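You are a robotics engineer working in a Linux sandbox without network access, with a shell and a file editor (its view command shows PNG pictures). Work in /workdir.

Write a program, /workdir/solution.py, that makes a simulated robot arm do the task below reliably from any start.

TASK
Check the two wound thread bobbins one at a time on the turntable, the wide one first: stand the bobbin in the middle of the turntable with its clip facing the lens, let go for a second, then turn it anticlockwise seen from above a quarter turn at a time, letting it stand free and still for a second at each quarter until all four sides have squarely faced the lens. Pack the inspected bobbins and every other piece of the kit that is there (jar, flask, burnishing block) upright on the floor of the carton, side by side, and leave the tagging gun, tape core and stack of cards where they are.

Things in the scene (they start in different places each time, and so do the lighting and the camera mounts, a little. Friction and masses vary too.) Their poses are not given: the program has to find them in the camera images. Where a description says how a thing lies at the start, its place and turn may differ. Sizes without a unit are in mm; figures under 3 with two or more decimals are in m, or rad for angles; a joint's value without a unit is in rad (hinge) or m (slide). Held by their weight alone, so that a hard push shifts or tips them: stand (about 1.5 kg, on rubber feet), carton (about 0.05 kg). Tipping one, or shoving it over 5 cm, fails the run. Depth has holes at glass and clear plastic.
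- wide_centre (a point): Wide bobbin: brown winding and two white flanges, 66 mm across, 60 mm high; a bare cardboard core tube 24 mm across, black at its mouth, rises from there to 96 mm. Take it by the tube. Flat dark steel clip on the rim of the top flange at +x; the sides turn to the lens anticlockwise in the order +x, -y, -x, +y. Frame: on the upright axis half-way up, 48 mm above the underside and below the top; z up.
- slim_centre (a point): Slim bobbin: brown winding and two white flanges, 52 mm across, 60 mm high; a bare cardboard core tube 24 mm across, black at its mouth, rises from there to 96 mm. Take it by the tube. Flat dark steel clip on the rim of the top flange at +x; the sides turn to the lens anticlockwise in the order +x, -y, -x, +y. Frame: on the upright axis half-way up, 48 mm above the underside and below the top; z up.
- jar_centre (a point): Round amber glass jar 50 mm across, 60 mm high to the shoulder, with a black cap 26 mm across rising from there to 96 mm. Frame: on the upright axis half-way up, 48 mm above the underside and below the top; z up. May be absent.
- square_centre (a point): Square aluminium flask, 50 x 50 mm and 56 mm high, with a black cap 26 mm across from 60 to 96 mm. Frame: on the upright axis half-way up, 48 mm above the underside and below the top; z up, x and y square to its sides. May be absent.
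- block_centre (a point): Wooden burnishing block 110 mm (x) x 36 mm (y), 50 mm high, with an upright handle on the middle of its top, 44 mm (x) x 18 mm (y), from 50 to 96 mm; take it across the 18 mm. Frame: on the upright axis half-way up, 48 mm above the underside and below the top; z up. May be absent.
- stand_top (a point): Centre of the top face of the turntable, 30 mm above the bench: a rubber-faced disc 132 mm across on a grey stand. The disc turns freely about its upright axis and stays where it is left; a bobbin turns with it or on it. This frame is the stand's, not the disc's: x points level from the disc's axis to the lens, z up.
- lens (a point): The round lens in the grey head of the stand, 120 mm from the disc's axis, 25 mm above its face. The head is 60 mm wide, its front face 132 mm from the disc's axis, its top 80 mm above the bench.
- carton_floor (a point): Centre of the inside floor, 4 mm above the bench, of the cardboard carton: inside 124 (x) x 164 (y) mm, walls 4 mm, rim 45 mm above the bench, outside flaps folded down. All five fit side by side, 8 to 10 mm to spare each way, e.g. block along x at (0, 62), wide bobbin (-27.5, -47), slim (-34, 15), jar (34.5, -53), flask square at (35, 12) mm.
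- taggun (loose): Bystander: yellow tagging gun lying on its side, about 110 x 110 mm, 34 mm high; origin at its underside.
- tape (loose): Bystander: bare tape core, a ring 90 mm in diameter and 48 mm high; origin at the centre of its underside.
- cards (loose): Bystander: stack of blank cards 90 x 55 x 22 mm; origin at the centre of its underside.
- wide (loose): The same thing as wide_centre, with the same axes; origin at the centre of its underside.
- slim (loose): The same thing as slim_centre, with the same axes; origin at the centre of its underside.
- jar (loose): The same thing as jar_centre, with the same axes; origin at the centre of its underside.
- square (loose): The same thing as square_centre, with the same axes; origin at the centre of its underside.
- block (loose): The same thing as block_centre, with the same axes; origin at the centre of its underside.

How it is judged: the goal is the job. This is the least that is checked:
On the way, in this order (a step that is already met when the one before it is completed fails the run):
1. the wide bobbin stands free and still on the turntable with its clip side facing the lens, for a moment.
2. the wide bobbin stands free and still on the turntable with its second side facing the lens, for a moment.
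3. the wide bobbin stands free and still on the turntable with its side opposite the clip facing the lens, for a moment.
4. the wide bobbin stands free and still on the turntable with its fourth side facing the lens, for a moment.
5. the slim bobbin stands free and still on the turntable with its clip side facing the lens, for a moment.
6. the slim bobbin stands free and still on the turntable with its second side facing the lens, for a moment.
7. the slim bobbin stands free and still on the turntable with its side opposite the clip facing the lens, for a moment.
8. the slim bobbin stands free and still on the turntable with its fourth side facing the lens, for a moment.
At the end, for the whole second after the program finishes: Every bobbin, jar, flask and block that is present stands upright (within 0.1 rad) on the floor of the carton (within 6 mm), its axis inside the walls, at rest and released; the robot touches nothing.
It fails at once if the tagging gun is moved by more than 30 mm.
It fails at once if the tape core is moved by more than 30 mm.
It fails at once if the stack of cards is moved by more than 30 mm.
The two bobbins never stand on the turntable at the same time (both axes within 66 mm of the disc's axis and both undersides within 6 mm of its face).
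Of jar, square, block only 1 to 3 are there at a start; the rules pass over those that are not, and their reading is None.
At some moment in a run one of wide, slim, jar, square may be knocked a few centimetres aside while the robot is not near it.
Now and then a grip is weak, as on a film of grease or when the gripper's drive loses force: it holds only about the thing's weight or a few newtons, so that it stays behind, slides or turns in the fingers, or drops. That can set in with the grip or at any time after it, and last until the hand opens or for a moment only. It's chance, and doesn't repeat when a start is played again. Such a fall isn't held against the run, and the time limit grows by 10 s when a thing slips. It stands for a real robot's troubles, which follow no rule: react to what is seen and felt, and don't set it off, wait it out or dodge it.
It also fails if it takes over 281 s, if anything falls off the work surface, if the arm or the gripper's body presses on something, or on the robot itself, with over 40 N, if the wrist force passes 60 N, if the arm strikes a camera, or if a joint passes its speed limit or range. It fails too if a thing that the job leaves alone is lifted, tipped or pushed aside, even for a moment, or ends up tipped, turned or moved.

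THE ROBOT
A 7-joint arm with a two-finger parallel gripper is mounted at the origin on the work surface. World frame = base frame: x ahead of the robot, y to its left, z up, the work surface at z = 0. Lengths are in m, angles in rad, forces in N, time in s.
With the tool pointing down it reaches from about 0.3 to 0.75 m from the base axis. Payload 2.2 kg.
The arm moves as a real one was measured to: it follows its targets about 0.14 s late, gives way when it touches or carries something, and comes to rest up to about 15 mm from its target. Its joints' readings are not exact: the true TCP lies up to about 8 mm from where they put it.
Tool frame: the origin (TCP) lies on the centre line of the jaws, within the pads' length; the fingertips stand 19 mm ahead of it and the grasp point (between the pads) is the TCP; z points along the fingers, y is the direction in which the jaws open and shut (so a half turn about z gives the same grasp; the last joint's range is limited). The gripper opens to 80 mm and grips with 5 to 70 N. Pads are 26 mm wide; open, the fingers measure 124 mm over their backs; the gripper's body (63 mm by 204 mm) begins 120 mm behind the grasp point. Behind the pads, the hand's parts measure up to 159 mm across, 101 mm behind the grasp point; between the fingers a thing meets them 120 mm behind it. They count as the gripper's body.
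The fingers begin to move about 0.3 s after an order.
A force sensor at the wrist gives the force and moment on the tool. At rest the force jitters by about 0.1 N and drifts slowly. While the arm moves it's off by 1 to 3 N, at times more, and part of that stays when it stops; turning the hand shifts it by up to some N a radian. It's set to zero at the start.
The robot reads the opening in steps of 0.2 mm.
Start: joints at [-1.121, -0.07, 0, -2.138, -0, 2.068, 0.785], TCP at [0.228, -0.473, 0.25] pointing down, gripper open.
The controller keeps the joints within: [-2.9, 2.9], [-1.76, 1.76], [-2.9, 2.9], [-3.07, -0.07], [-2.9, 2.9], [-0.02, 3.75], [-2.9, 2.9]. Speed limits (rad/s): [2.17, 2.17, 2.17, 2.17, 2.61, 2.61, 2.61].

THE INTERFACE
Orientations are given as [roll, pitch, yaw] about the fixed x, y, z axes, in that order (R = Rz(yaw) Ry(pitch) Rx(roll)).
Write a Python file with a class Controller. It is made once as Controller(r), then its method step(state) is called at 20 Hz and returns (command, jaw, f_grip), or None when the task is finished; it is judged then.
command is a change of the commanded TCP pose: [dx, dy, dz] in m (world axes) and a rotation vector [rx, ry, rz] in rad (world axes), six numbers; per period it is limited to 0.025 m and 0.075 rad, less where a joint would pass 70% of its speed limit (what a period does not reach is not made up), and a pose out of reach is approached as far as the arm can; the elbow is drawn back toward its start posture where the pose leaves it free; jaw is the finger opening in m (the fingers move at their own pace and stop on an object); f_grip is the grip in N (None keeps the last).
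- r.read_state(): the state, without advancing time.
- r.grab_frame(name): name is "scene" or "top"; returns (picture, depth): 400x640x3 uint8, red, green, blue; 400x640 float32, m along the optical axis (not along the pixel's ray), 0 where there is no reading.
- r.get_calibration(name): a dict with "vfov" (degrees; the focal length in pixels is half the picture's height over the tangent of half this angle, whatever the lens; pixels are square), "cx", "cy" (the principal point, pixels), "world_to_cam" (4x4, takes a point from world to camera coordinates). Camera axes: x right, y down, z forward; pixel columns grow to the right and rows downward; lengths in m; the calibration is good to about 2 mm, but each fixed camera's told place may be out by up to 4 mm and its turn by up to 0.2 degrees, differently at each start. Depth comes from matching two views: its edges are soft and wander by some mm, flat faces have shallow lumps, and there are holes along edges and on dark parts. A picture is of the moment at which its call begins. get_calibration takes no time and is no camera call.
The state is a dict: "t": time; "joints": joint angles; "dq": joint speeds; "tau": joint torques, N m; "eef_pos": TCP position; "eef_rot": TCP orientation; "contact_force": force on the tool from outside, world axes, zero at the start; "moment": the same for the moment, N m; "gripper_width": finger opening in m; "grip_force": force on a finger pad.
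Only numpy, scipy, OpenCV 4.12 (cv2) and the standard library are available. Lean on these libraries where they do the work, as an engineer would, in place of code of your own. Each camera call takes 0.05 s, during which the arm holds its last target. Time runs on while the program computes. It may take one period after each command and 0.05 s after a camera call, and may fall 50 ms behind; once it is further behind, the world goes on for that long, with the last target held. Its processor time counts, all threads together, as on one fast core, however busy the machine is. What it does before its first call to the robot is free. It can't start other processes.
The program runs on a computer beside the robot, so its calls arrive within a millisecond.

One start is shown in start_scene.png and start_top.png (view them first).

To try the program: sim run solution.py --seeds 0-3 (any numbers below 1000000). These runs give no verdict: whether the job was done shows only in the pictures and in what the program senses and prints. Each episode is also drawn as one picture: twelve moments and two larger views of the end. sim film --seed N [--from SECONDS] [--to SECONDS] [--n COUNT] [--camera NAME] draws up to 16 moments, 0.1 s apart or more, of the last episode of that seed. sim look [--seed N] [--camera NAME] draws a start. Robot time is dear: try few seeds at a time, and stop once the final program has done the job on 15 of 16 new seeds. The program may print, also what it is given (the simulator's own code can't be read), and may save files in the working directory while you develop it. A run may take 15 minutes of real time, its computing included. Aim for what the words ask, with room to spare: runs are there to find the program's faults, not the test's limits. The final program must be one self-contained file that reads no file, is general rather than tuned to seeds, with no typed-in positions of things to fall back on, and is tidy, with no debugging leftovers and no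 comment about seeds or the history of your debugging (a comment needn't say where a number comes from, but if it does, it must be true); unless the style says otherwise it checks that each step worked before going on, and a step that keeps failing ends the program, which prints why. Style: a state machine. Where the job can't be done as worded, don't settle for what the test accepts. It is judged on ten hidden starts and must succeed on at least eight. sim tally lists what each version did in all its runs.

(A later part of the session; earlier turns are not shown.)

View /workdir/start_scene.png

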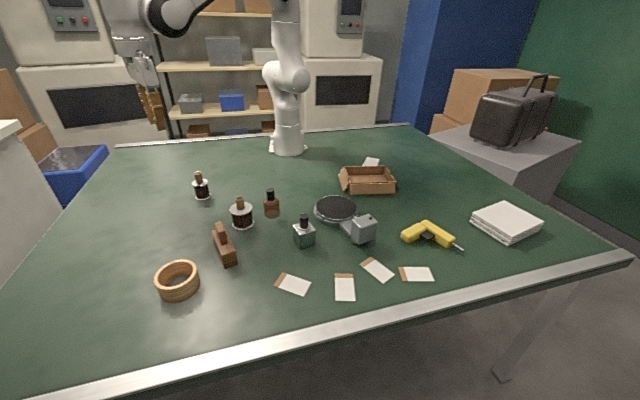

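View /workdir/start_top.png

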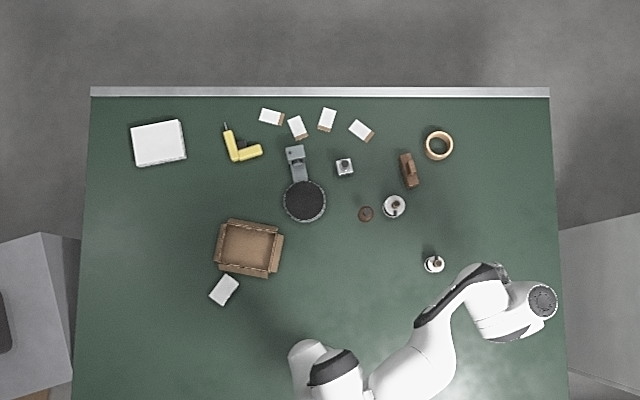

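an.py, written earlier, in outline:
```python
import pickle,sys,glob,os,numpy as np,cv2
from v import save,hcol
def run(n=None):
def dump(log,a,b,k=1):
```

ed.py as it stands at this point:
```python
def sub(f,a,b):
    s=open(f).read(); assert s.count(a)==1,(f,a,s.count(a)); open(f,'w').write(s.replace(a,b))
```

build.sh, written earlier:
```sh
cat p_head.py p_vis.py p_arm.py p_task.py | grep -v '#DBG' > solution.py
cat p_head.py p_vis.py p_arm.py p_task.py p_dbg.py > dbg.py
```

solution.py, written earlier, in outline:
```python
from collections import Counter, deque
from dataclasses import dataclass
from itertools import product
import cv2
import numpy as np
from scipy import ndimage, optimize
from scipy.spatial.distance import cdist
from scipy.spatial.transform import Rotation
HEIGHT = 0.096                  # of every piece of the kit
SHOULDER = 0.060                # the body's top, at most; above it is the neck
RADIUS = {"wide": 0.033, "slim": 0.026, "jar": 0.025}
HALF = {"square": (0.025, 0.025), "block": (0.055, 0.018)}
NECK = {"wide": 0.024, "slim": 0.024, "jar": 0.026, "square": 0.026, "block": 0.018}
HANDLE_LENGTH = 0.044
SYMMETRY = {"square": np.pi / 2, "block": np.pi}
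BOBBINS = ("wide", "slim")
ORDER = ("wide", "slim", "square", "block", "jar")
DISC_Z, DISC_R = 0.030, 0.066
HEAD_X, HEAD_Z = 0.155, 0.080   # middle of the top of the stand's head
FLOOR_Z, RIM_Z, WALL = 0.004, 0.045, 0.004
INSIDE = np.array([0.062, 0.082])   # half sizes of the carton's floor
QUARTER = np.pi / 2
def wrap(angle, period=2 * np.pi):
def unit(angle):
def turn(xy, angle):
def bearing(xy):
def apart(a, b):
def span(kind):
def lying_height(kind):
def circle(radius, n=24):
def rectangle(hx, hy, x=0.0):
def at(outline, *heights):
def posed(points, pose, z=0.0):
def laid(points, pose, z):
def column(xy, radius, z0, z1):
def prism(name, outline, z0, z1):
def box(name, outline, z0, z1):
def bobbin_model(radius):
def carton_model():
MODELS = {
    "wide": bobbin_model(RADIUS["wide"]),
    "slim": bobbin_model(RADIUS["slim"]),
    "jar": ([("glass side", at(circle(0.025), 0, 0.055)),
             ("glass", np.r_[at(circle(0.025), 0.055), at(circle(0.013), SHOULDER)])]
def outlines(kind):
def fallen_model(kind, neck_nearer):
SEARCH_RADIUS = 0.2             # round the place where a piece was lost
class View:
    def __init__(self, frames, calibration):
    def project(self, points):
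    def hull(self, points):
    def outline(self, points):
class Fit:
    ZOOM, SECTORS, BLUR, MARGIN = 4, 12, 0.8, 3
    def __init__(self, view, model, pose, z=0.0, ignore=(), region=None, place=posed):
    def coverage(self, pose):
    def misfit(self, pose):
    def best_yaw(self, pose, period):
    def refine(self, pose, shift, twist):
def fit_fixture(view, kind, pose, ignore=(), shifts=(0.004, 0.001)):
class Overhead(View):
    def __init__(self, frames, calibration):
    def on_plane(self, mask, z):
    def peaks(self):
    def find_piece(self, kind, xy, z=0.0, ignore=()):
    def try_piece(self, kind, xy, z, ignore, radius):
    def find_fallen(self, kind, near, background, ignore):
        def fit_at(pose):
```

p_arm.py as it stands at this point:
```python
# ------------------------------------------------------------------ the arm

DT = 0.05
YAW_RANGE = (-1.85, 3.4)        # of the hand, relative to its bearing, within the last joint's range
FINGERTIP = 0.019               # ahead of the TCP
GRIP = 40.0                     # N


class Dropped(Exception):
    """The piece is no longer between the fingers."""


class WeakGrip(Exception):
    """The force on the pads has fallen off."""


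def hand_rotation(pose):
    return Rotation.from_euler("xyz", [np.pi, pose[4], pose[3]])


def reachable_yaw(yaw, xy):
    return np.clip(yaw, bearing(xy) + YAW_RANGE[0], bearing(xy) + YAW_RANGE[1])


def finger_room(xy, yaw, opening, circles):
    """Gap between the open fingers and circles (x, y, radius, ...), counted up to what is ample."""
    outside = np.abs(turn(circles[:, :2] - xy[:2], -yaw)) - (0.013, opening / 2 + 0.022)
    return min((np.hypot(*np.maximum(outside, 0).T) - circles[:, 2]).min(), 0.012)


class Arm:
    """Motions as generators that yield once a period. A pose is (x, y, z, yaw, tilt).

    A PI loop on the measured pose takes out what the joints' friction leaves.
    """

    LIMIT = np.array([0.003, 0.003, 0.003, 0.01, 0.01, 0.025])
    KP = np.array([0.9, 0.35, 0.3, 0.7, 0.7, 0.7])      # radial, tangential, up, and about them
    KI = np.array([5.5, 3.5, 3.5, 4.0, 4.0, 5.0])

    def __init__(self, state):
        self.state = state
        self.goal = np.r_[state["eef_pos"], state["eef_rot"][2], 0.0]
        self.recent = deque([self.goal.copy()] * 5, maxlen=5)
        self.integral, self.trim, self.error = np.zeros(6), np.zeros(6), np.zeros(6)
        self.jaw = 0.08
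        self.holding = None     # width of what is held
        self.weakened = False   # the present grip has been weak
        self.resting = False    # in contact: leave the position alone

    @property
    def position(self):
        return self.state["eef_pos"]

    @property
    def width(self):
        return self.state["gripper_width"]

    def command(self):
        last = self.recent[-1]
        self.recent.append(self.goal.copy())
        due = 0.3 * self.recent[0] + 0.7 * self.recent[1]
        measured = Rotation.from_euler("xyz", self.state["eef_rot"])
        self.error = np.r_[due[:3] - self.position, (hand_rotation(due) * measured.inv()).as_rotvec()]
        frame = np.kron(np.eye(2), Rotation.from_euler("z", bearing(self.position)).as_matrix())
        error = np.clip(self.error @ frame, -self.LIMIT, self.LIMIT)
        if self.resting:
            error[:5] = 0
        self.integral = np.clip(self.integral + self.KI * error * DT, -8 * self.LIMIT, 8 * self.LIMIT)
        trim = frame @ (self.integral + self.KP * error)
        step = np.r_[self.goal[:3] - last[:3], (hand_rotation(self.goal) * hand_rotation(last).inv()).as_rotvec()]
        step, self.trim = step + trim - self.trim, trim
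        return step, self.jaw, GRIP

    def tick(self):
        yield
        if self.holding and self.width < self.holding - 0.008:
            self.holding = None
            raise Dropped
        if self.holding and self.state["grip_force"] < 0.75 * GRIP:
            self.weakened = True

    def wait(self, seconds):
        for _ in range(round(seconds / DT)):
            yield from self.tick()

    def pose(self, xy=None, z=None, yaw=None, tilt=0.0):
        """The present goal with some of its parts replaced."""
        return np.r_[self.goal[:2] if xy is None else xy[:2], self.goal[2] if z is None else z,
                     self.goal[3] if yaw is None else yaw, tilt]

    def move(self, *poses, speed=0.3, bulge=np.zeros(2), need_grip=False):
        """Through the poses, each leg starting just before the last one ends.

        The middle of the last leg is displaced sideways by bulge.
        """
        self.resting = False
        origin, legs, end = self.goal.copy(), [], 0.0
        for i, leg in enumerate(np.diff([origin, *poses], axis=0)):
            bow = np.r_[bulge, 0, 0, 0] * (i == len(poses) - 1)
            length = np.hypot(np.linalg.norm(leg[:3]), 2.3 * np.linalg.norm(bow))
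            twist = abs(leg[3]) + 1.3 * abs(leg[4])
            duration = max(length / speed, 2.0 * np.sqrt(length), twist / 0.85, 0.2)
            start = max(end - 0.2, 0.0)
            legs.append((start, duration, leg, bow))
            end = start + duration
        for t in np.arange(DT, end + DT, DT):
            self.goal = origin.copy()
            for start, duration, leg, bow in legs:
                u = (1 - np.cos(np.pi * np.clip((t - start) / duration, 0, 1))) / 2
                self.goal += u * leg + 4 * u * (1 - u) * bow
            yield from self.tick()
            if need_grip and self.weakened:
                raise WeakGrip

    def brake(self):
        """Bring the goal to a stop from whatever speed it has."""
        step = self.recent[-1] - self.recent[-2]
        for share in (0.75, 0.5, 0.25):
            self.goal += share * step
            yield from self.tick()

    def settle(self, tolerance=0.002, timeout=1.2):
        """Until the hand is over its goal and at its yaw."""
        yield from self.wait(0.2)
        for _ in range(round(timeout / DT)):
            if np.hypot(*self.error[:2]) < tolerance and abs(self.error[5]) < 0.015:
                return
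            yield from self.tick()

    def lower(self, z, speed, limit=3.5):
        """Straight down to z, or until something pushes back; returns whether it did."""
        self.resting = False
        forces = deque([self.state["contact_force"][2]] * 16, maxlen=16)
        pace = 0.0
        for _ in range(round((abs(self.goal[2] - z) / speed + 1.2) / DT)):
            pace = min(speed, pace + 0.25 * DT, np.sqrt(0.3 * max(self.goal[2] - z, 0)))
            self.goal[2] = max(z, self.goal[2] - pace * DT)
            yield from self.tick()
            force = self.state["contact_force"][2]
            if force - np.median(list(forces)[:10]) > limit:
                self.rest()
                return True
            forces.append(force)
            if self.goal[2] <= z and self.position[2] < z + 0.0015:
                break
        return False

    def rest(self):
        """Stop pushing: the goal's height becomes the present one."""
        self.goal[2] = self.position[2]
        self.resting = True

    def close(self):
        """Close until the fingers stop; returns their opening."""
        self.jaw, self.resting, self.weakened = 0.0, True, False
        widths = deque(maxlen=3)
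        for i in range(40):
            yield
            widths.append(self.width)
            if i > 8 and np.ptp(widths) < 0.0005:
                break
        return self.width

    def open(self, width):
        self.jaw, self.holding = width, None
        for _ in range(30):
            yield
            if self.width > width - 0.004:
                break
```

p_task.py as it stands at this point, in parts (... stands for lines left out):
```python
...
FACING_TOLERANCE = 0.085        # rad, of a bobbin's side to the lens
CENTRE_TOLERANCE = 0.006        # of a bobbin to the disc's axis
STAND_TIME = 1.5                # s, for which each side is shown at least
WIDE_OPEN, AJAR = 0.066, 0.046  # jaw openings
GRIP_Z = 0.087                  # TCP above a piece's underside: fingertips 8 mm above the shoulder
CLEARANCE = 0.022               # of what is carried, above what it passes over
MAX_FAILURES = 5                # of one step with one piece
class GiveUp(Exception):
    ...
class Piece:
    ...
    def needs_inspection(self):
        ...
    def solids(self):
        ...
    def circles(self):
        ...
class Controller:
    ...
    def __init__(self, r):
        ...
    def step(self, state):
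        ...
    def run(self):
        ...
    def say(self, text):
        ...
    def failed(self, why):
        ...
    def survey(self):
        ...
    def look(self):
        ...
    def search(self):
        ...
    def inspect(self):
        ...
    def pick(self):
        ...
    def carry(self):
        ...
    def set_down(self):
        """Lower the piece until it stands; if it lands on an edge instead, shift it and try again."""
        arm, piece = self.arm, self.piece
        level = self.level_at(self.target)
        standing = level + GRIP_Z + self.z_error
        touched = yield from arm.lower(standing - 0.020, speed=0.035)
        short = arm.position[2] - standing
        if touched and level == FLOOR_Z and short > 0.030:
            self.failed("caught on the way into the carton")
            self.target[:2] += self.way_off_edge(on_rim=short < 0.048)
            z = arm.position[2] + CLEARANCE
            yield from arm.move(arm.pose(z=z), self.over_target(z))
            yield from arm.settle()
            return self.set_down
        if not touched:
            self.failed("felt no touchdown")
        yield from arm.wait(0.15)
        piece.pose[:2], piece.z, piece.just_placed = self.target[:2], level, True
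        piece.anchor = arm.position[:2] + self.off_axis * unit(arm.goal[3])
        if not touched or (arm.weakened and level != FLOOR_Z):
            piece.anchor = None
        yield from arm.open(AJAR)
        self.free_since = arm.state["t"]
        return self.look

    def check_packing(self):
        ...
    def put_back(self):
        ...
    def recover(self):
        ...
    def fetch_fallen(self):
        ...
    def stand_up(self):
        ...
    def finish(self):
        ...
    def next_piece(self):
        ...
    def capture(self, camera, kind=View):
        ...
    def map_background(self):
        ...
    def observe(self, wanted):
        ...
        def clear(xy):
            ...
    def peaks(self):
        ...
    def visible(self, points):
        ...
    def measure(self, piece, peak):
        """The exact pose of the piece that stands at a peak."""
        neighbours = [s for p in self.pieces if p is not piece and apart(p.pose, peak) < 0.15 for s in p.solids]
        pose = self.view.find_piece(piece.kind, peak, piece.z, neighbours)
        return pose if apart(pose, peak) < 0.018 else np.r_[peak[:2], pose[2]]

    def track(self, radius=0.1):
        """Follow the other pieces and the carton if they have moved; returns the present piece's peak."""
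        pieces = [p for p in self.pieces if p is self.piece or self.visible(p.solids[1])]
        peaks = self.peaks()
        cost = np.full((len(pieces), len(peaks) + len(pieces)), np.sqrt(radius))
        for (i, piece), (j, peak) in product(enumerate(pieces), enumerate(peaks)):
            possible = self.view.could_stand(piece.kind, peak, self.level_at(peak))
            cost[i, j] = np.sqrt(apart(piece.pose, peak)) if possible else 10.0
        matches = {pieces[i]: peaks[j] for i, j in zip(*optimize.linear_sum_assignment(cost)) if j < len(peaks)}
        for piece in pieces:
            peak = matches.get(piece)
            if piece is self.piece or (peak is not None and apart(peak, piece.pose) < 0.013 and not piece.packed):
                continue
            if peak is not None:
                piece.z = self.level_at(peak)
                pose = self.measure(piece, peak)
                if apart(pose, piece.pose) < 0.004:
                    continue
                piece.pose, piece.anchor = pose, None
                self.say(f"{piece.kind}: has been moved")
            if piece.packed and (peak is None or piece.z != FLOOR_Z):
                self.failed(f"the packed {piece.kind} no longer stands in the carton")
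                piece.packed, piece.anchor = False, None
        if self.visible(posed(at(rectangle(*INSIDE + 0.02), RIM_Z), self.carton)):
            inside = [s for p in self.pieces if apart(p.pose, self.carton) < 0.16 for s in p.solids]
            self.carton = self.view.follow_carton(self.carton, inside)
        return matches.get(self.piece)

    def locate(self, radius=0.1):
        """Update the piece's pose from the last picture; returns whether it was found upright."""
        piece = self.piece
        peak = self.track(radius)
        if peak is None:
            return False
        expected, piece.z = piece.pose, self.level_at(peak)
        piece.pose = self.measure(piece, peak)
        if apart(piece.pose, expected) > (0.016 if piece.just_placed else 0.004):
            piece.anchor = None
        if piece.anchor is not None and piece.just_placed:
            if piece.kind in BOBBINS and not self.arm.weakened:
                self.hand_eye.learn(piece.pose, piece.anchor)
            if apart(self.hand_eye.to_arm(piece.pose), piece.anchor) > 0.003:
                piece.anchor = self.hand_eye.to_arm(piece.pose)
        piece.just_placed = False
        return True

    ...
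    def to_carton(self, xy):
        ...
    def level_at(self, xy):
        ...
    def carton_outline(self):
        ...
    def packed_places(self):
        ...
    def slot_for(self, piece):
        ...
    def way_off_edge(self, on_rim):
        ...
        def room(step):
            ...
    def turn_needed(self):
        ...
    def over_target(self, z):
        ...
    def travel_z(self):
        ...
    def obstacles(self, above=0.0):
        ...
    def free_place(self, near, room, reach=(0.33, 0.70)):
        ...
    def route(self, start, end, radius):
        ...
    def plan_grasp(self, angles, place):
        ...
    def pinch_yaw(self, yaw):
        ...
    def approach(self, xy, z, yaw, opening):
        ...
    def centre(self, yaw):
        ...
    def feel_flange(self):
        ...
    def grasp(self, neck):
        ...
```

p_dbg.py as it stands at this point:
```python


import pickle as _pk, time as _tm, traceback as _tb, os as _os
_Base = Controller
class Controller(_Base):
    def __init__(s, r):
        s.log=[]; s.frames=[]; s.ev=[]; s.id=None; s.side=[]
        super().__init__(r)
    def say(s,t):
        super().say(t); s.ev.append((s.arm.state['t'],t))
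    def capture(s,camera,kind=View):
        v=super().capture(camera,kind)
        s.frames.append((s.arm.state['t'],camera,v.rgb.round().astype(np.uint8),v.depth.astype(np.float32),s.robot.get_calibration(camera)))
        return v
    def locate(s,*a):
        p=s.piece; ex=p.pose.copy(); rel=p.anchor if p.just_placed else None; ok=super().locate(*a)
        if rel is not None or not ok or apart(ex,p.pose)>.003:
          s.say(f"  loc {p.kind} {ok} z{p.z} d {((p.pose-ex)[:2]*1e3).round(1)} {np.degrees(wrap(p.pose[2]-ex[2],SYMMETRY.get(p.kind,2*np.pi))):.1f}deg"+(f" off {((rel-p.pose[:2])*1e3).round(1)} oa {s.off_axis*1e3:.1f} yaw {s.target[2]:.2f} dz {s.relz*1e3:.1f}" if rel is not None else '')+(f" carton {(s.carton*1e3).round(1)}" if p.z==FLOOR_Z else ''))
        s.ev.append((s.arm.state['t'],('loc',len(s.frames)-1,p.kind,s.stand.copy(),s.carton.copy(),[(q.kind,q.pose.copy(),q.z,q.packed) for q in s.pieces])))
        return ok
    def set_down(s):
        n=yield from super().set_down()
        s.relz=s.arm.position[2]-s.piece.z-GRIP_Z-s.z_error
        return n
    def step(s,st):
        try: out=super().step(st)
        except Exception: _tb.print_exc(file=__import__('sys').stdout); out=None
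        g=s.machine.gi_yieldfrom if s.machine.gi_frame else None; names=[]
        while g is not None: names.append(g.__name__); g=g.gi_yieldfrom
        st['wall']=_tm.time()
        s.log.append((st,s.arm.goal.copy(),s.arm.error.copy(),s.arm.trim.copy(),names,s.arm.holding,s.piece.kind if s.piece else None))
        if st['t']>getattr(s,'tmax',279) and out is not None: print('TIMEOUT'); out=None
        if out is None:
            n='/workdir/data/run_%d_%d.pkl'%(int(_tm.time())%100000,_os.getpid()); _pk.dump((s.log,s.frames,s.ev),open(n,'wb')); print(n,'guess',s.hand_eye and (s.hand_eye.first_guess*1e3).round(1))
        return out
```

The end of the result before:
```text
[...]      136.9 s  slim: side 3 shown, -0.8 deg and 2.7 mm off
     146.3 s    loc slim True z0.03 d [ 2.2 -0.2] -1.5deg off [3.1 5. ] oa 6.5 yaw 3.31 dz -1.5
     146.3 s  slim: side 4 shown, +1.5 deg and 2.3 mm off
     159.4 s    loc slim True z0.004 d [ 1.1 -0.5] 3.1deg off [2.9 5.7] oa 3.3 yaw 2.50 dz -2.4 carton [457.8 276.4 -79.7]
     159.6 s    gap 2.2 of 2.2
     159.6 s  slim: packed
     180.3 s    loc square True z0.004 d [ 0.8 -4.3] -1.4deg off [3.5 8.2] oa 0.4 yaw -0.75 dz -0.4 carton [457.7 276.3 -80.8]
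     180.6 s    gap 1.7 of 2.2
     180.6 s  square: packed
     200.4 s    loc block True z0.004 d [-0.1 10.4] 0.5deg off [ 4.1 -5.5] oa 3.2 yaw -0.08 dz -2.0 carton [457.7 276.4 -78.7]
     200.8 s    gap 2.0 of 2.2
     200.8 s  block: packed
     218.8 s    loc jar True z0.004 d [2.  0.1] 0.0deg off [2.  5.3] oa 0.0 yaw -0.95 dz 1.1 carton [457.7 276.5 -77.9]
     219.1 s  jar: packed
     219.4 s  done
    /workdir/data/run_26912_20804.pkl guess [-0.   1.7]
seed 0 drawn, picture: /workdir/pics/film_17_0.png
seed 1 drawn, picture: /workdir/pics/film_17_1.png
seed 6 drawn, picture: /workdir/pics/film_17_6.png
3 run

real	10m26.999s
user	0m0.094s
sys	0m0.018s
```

```bash
cd /workdir; python3 -c "
from an import *
import solution as S
log,fr,ev=run('26800'); plot(log,120,171)
for i,l in enumerate(log):
    if l[4][:2]==['set_down','move'] and log[i-1][4][:2]==['set_down','lower']: dump(log,l[0]['t']-.16,l[0]['t']); print(l[0]['moment']-log[i-6][0]['moment'])
ims=[]
for n in ('26800','26912'):
  log,fr,ev=run(n); L=[e for t,e in ev if isinstance(e,tuple)]
  for e in ([L[-3],L[-1]] if n=='26800' else [L[-3],L[-1]]):
    f=fr[e[1]]; V=S.View([f[2:4]],f[4]); c=V.project(np.r_[e[4][:2],.04][None])[0].astype(int)-45
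    im=cv2.resize(f[2][c[1]:c[1]+90,c[0]:c[0]+90],None,fx=8,fy=8,interpolation=cv2.INTER_CUBIC)
    def dr(P,col): cv2.polylines(im,[((V.project(P)-c+.5)*8-.5).round().astype(np.int32)],True,col,1)
    dr(S.posed(S.at(S.rectangle(*S.INSIDE),.045),e[4]),(0,0,255))
    for k,p,z,_ in e[5]:
        if z==.004: dr(S.posed(S.at(S.outlines(k)[0],{'block':.05,'square':.056}.get(k,.06)),p,z),(255,0,0)); print(n,k,(S.turn(p[:2]-e[4][:2],-e[4][2])*1e3).round(1))
    ims.append(im)
save('o2.png',np.vstack([np.hstack(ims[:2]),np.hstack(ims[2:])]))
"
```

View /workdir/o2.png

View /workdir/o1.png

```text
26800 wide [  3.  -42.7]
26800 wide [  2.9 -42.7]
26800 slim [-26.3  10.8]
26912 wide [-25.1 -48.1]
26912 slim [-30.5  13.3]
26912 square [30.7  7.7]
26912 block [-0.7 71. ]
26912 wide [-25.2 -48.2]
26912 slim [-30.5  13.2]
26912 square [30.7  7.6]
26912 block [-0.7 70.9]
26912 jar [ 36.8 -53.4]
```

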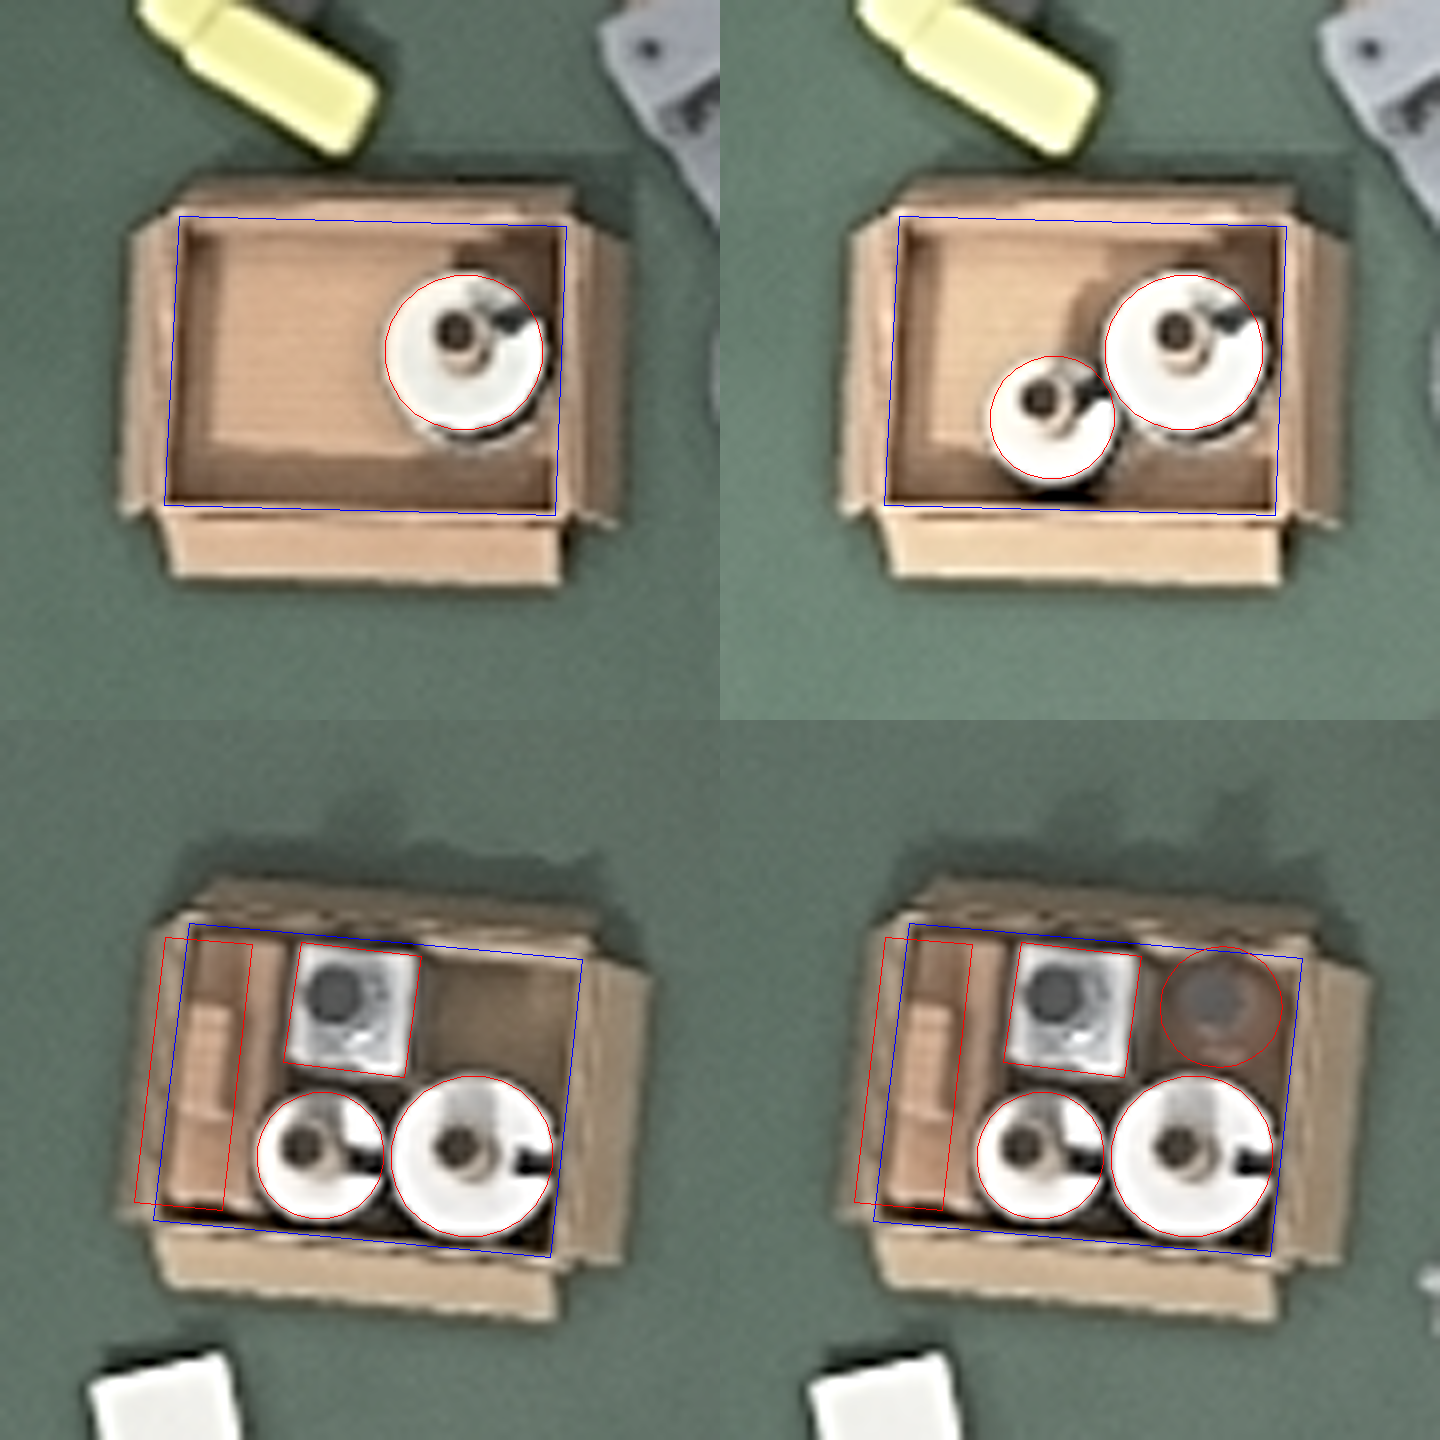

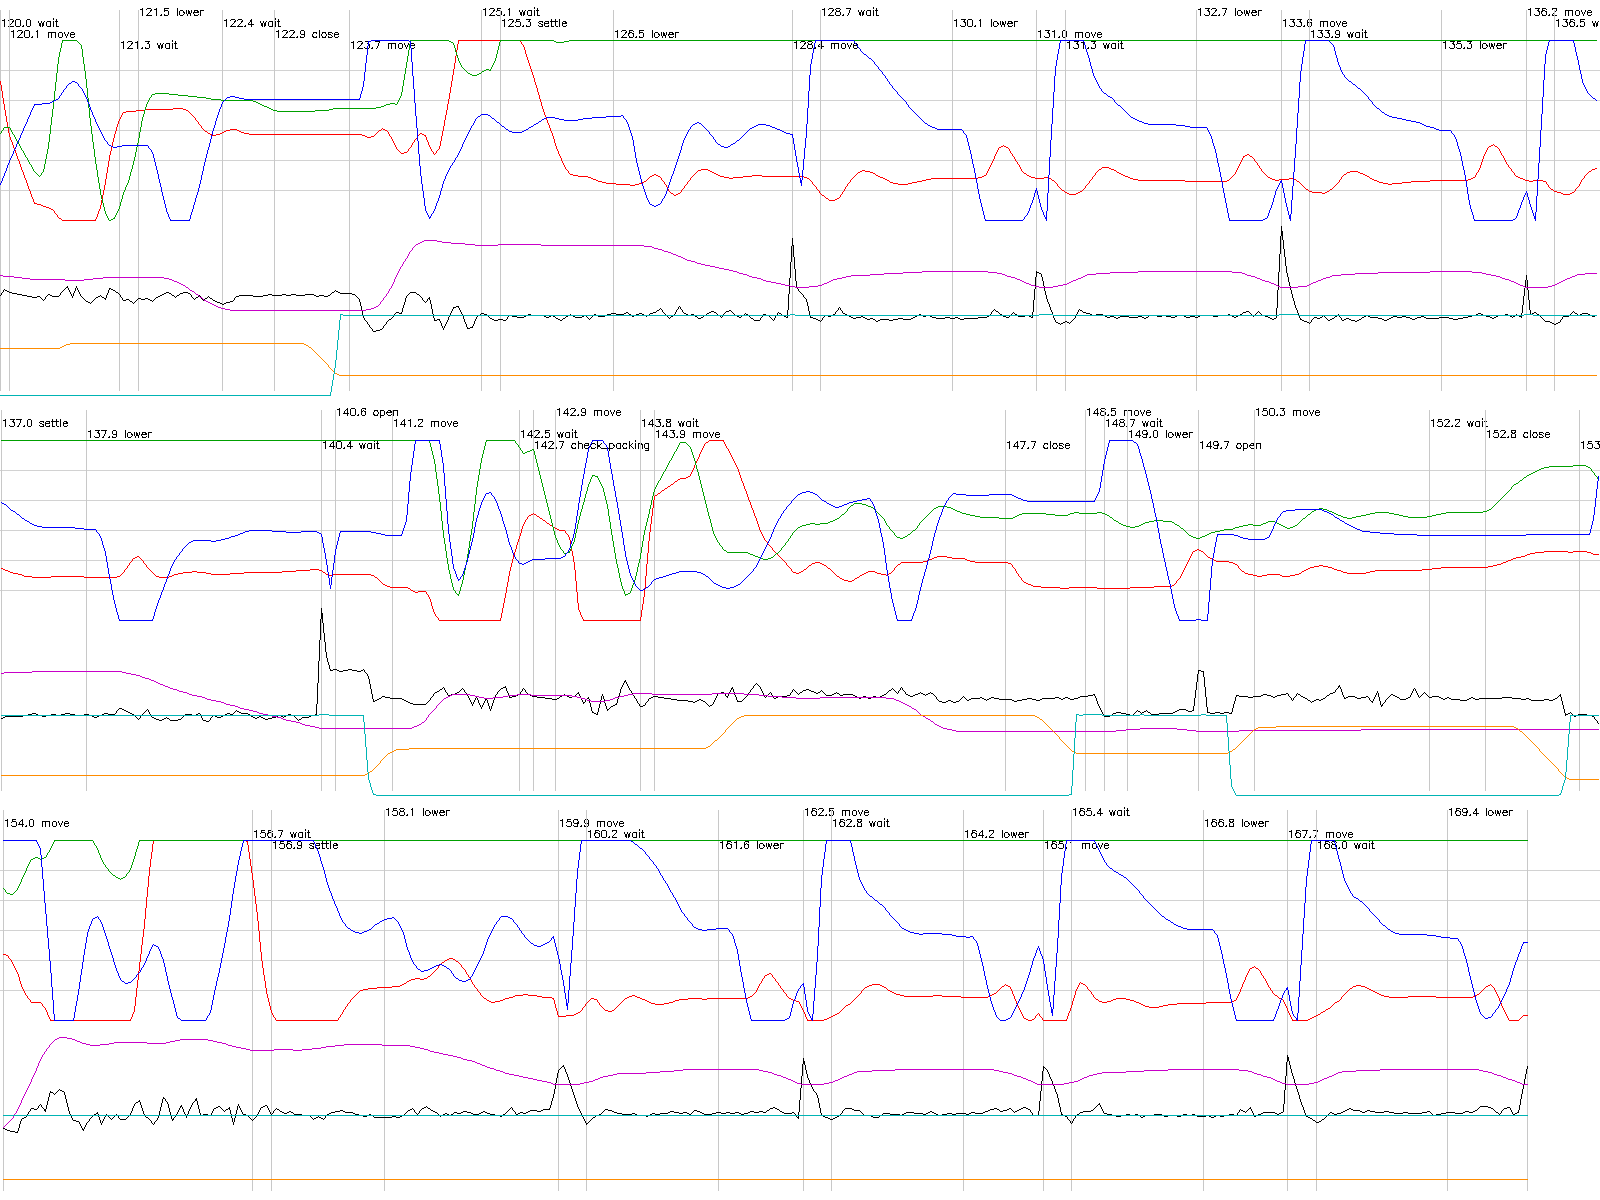

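```bash
cd /workdir; python3 - <<'E'
from ed import sub
sub('p_arm.py','''        self.integral = np.clip(self.integral + self.KI * error * DT, -8 * self.LIMIT, 8 * self.LIMIT)
        trim = frame @ (self.integral + self.KP * error)
''','''        self.integral += frame @ (self.KI * error * DT)
        trim = self.integral + frame @ (self.KP * error)
''')
sub('p_arm.py',"takes out what the joints' friction leaves.","takes out what the joints' friction and speed limits leave.")
sub('p_arm.py','''        for i, leg in enumerate(np.diff([origin, *poses], axis=0)):
            bow =''','''        for i, (source, destination) in enumerate(zip([origin, *poses], poses)):
            leg, swing = destination - source, bearing(destination) - bearing(source)
            bow =''')
sub('p_arm.py','twist = abs(leg[3]) + 1.3 * abs(leg[4])','twist = max(abs(leg[3]), abs(leg[3] - swing), 1.1 * abs(swing)) + 1.3 * abs(leg[4])')
sub('p_task.py','''        pieces = [p for p in self.pieces if p is self.piece or self.visible(p.solids[1])]
        peaks = self.peaks()
''','''        pieces, peaks = self.pieces, self.peaks()
''')
sub('p_task.py','''            if piece is self.piece or (peak is not None and apart(peak, piece.pose) < 0.013 and not piece.packed):
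                continue
''','''            if piece is self.piece or not self.visible(np.vstack(piece.solids)):
                continue
            if peak is not None and apart(peak, piece.pose) < 0.013 and not piece.packed:
                continue
''')
sub('p_task.py','''        neighbours = [s for p''','''        if piece.z == FLOOR_Z and piece.kind in ("block", "jar") and apart(peak, piece.pose) < 0.016:
            return piece.pose.copy()    # brown on brown: the arm knows better where it put them
        neighbours = [s for p''')
sub('p_task.py','''        if piece.anchor is not None and piece.just_placed:
            if piece.kind in BOBBINS and not''','''        if piece.anchor is not None and piece.just_placed:
            if piece.kind in BOBBINS and not''')
sub('p_task.py','''        piece.pose[:2], piece.z, piece.just_placed = self.target[:2], level, True
        piece.anchor = arm.position[:2] + self.off_axis * unit(arm.goal[3])
''','''        piece.anchor = arm.position[:2] + self.off_axis * unit(arm.goal[3])
        piece.pose[:2], piece.z, piece.just_placed = self.hand_eye.to_camera(piece.anchor), level, True
''')
sub('p_dbg.py',"oa {s.off_axis*1e3:.1f}","tg {((p.pose-s.target)[:2]*1e3).round(1)} oa {s.off_axis*1e3:.1f}")
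E
cat > p_inj.py <<'E'


_Dbg = Controller
class Controller(_Dbg):
    """Fault injection: no inspection; pieces are let fall on the way."""
    def survey(s):
        n = yield from super().survey()
        for p in s.pieces: p.sides_shown = 4
        s.rng = np.random.default_rng(int(abs(s.stand[0])*1e5)); s.hit=set(); s.drop=None
        return n
    def carry(s):
        k=s.piece.kind
        if k not in s.hit and s.piece.z==0:
            s.hit.add(k); s.p0=s.arm.position.copy()
            if MODE=='topple' and k in('jar','square','block'):
                a=s.arm; pl=s.hand_eye.to_arm(s.free_place(s.piece.pose,.11,(.42,.6))); y=bearing(pl)+s.rng.uniform(0,3.1)
                if k=='block': y=bearing(pl)+.3
                yield from a.move(a.pose(z=.21),a.pose(pl,.21,y),a.pose(pl,.115,y))
                if k=='block':
                    a.jaw=.08
                    yield from a.move(a.pose(pl,.093,y)); a.holding=None
                    yield from a.wait(.5)
                    yield from a.move(a.pose(pl+.10*unit(y+QUARTER),.093,y),speed=.15)
                else:
                    t=.75*np.sign(np.cos(y-bearing(pl)))
                    yield from a.move(a.pose(tilt=t),a.pose(z=.09,tilt=t)); a.jaw=.08; a.holding=None
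                    yield from a.wait(1.2)
                s.say('INJECT topple'); raise Dropped
            elif MODE=='drop': s.drop=s.rng.uniform(.15,1.0)
        return (yield from super().carry())
    def step(s,st):
        if getattr(s,'drop',None) and apart(s.arm.goal,s.p0)>s.drop*apart(s.hand_eye.to_arm(s.target),s.p0)-.09:
            s.say(f'INJECT drop {s.drop:.2f}'); s.drop=None; s.rel=10
        out=super().step(st)
        if getattr(s,'rel',0)>0 and out:
            s.rel-=1; out=(out[0],.036,out[2]) if s.rel>3 else out
            s.arm.weakened=False
        return out
    def put_back(s):
        s.arm.weakened=False
        yield from s.arm.wait(0)
        return (yield from super().put_back()) if getattr(s,'rel',0)<=0 else s.recover
E
cat >> build.sh <<'E'
(cat dbg.py; echo "MODE='drop'"; cat p_inj.py) > inj_drop.py
(cat dbg.py; echo "MODE='topple'"; cat p_inj.py) > inj_top.py
E
sh build.sh; (sim run inj_drop.py --seeds 7,8 > r1.txt 2>&1 &  sleep 5; sim run inj_top.py --seeds 2 > r2.txt 2>&1; wait); cat r1.txt r2.txt
```

```text
seed 7: ran (113.4 s, 2.95 s of it while the program computed)
  peaks (forces smoothed over 0.04 s; joint_speed as a share of its limit): {'wrist_N': 11.37, 'joint_speed': 0.65}
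  printed:
       1.1 s  found wide, slim, square, block, jar
       9.6 s    z_error 4.4
      13.5 s  INJECT drop 0.34
      13.9 s  wide: slipped out of the fingers
      15.6 s    loc wide False z0.0 d [0. 0.] 0.0deg
      15.6 s  wide: not found standing
      16.5 s    loc wide False z0.0 d [0. 0.] 0.0deg
      16.5 s  wide: has toppled; standing it up
      16.5 s    fallen [0.239 0.106 3.609 0.981] 0.033
      22.3 s  wide: the fingers did not close on its neck
      22.3 s    width 0.0005
      23.2 s  wide: not found standing
      24.9 s    loc wide False z0.0 d [0. 0.] 0.0deg
      24.9 s  wide: has toppled; standing it up
      24.9 s    fallen [0.236 0.171 3.455 0.103] 0.033
      45.8 s  slim: has been moved
      45.8 s    loc wide True z0.0 d [-16.2  21.8] 30.1deg
      60.5 s    loc wide True z0.004 d [-1.2 -3.8] 0.2deg off [1.  5.2] tg [-0.5 -4. ] oa -0.9 yaw 0.10 dz 3.4 carton [514.1 344.5 163.2]
      60.7 s    gap 1.4 of 2.6
      60.7 s  wide: moving it up to make room
      68.3 s    loc wide True z0.004 d [-0.7  0.3] 0.3deg off [1.7 4.9] tg [-1.2  0.9] oa 0.1 yaw 0.85 dz -1.6 carton [514.3 344.4 164.1]
      68.5 s    gap 2.1 of 2.6
      68.5 s  wide: packed
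      80.7 s  INJECT drop 0.95
      81.1 s  slim: slipped out of the fingers
      83.1 s    loc slim False z0.0 d [0. 0.] 0.0deg
      83.1 s  slim: not found standing
      84.1 s    loc slim False z0.0 d [0. 0.] 0.0deg
      84.1 s  slim: has toppled; standing it up
      84.1 s    fallen [ 0.351  0.3   -0.526  0.761] 0.026
      88.8 s  slim: the fingers did not close on its neck
      88.8 s    width 0.0005
      89.7 s  slim: not found standing
      91.7 s    loc slim False z0.0 d [0. 0.] 0.0deg
      91.7 s  slim: has toppled; standing it up
      91.7 s    fallen [ 0.348  0.295 -0.583  0.703] 0.026
      96.3 s  slim: the fingers did not close on its neck
      96.3 s    width 0.0005
      97.2 s  slim: not found standing
      99.2 s    loc slim False z0.0 d [0. 0.] 0.0deg
      99.2 s  slim: has toppled; standing it up
      99.2 s    fallen [ 0.344  0.289 -0.651  0.699] 0.026
     103.9 s  slim: the fingers did not close on its neck
     103.9 s    width 0.0005
     104.8 s  slim: not found standing
     106.6 s    loc slim False z0.0 d [0. 0.] 0.0deg
     106.6 s  slim: has toppled; standing it up
     106.6 s    fallen [0.334 0.284 2.737 0.895] 0.026
     111.2 s  slim: the fingers did not close on its neck
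     111.2 s    width 0.0005
     112.1 s  slim: not found standing
     112.1 s  giving up: slim: not found standing (5 times)
    /workdir/data/run_27350_29247.pkl guess [-0.2  1.5]
seed 8: stopped at 133.02 s: the arm or the gripper's body pressed on something with over 40 N (133.02 s, 2.62 s of it while the program computed)
  peaks (forces smoothed over 0.04 s; joint_speed as a share of its limit): {'wrist_N': 19.01, 'joint_speed': 0.73}
  printed:
       1.1 s  found wide, slim, jar
       9.4 s    z_error 4.3
      13.4 s  INJECT drop 0.66
      13.8 s  wide: slipped out of the fingers
      15.8 s    loc wide False z0.0 d [0. 0.] 0.0deg
      15.8 s  wide: not found standing
      16.8 s  jar: has been moved
      16.8 s    loc wide False z0.0 d [0. 0.] 0.0deg
      16.8 s  wide: has toppled; standing it up
      16.8 s    fallen [0.266 0.117 3.324 0.083] 0.033
      24.8 s  wide: the fingers did not close on its neck
      24.8 s    width 0.0005
      25.7 s  wide: not found standing
      27.4 s    loc wide False z0.0 d [0. 0.] 0.0deg
      27.4 s  wide: has toppled; standing it up
      27.4 s    fallen [0.267 0.121 3.312 0.059] 0.033
      49.0 s    loc wide True z0.0 d [ 8.8 28.8] 116.3deg
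      63.5 s    loc wide True z0.004 d [-0.1  1.3] -0.8deg off [1.6 3.3] tg [0.3 0.9] oa -0.6 yaw -0.95 dz 2.0 carton [463.4 173.3 -64.8]
      63.7 s    gap 10.1 of 10.2
      63.7 s  wide: packed
      75.4 s  INJECT drop 0.93
      75.8 s  slim: slipped out of the fingers
      77.6 s    loc slim False z0.0 d [0. 0.] 0.0deg
      77.6 s  slim: not found standing
      78.7 s    loc slim False z0.0 d [0. 0.] 0.0deg
      78.7 s  slim: has toppled; standing it up
      78.7 s    fallen [0.331 0.177 2.841 0.146] 0.026
      97.6 s    loc slim True z0.0 d [-5.9  6.5] -47.4deg
     112.7 s    loc slim True z0.004 d [ 1.3 -1.1] -0.6deg off [0.2 4.4] tg [ 1.7 -0.9] oa 2.5 yaw 0.25 dz -0.4 carton [465.  173.  -61.9]
     112.9 s    gap 9.6 of 10.2
     112.9 s  slim: packed
     124.5 s  INJECT drop 0.72
     124.9 s  jar: slipped out of the fingers
     126.8 s    loc jar False z0.0 d [0. 0.] 0.0deg
     126.8 s  jar: not found standing
     127.9 s    loc jar False z0.0 d [0. 0.] 0.0deg
     127.9 s  jar: has toppled; standing it up
     127.9 s    fallen [0.239 0.069 2.572 0.394] 0.025
seed 7 drawn, picture: /workdir/pics/film_19_7.png
seed 8 drawn, picture: /workdir/pics/film_19_8.png
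2 run
seed 2: ran (206.87 s, 3.88 s of it while the program computed)
  peaks (forces smoothed over 0.04 s; joint_speed as a share of its limit): {'wrist_N': 10.94, 'joint_speed': 0.58}
  printed:
       1.1 s  found wide, slim, square, block, jar
      10.2 s    z_error 5.7
      20.9 s    loc wide True z0.004 d [ 4.5 -1.9] 0.7deg off [-6.6  1.8] tg [ 4.7 -0.8] oa 5.2 yaw 1.00 dz -1.9 carton [ 441.2  403.3 -221.4]
      21.1 s    gap -0.8 of 2.6
      21.1 s  wide: moving it up to make room
      29.0 s    loc wide True z0.004 d [0.4 0.1] -1.8deg off [-7.   1.7] tg [0.5 0.7] oa -0.1 yaw 1.00 dz -1.9 carton [ 441.3  403.4 -221.7]
      29.2 s    gap 2.4 of 2.6
      29.2 s  wide: packed
      48.7 s    loc slim True z0.004 d [ 0.4 -0.3] -124.9deg off [-7.1  2. ] tg [ 1.1 -0.5] oa 0.2 yaw 2.35 dz -1.0 carton [ 441.4  403.7 -222.1]
      49.0 s    gap 2.6 of 2.4
      49.0 s  slim: packed
      64.1 s  INJECT topple
      64.1 s  square: slipped out of the fingers
      66.8 s    loc square True z0.0 d [-39.5 -21.6] 43.1deg
      83.2 s  slim: has been moved
      83.2 s    loc square True z0.004 d [-14.6  26.3] 19.8deg off [  7.6 -24.5] tg [-13.8  26. ] oa -2.1 yaw 2.08 dz 3.0 carton [ 440.6  404.5 -211.4]
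      99.7 s    loc square True z0.004 d [-0.1  1.1] -0.8deg off [-6.8  0.8] tg [0.7 0.6] oa 4.7 yaw -0.99 dz 0.9 carton [ 440.5  404.5 -211.9]
     100.0 s    gap 1.6 of 1.8
     100.0 s  square: packed
     112.0 s  INJECT topple
     112.0 s  block: slipped out of the fingers
     113.6 s    loc block False z0.0 d [0. 0.] 0.0deg
     113.6 s  block: not found standing
     114.6 s    loc block False z0.0 d [0. 0.] 0.0deg
     114.6 s  block: has toppled; standing it up
     114.6 s    fallen [ 0.477 -0.179  1.396  0.084] 0.018
     132.0 s    loc block True z0.0 d [ 3.3 21.1] -25.2deg
     149.9 s    loc block True z0.004 d [0. 0.] 0.0deg off [-7.   1.9] tg [0.6 0.2] oa 0.4 yaw 2.93 dz 2.2 carton [ 440.6  404.5 -213. ]
     150.3 s    gap 2.4 of 1.8
     150.3 s  block: packed
     164.7 s  INJECT topple
     164.7 s  jar: slipped out of the fingers
     167.3 s    loc jar False z0.0 d [0. 0.] 0.0deg
     167.3 s  jar: not found standing
     168.4 s    loc jar False z0.0 d [0. 0.] 0.0deg
     168.4 s  jar: has toppled; standing it up
     168.4 s    fallen [ 0.364 -0.357  4.924  0.047] 0.025
     186.8 s    loc jar True z0.0 d [-6.3 -6.2] 0.0deg
     204.6 s    loc jar True z0.004 d [0. 0.] 0.0deg off [-6.8  1.7] tg [0.8 0. ] oa 1.6 yaw -1.16 dz 0.2 carton [ 440.6  404.5 -212.5]
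     204.8 s  jar: packed
     205.2 s  done
    /workdir/data/run_27634_29257.pkl guess [-2.1 -0.2]
seed 2 drawn, picture: /workdir/pics/film_20_2.png
1 run
```

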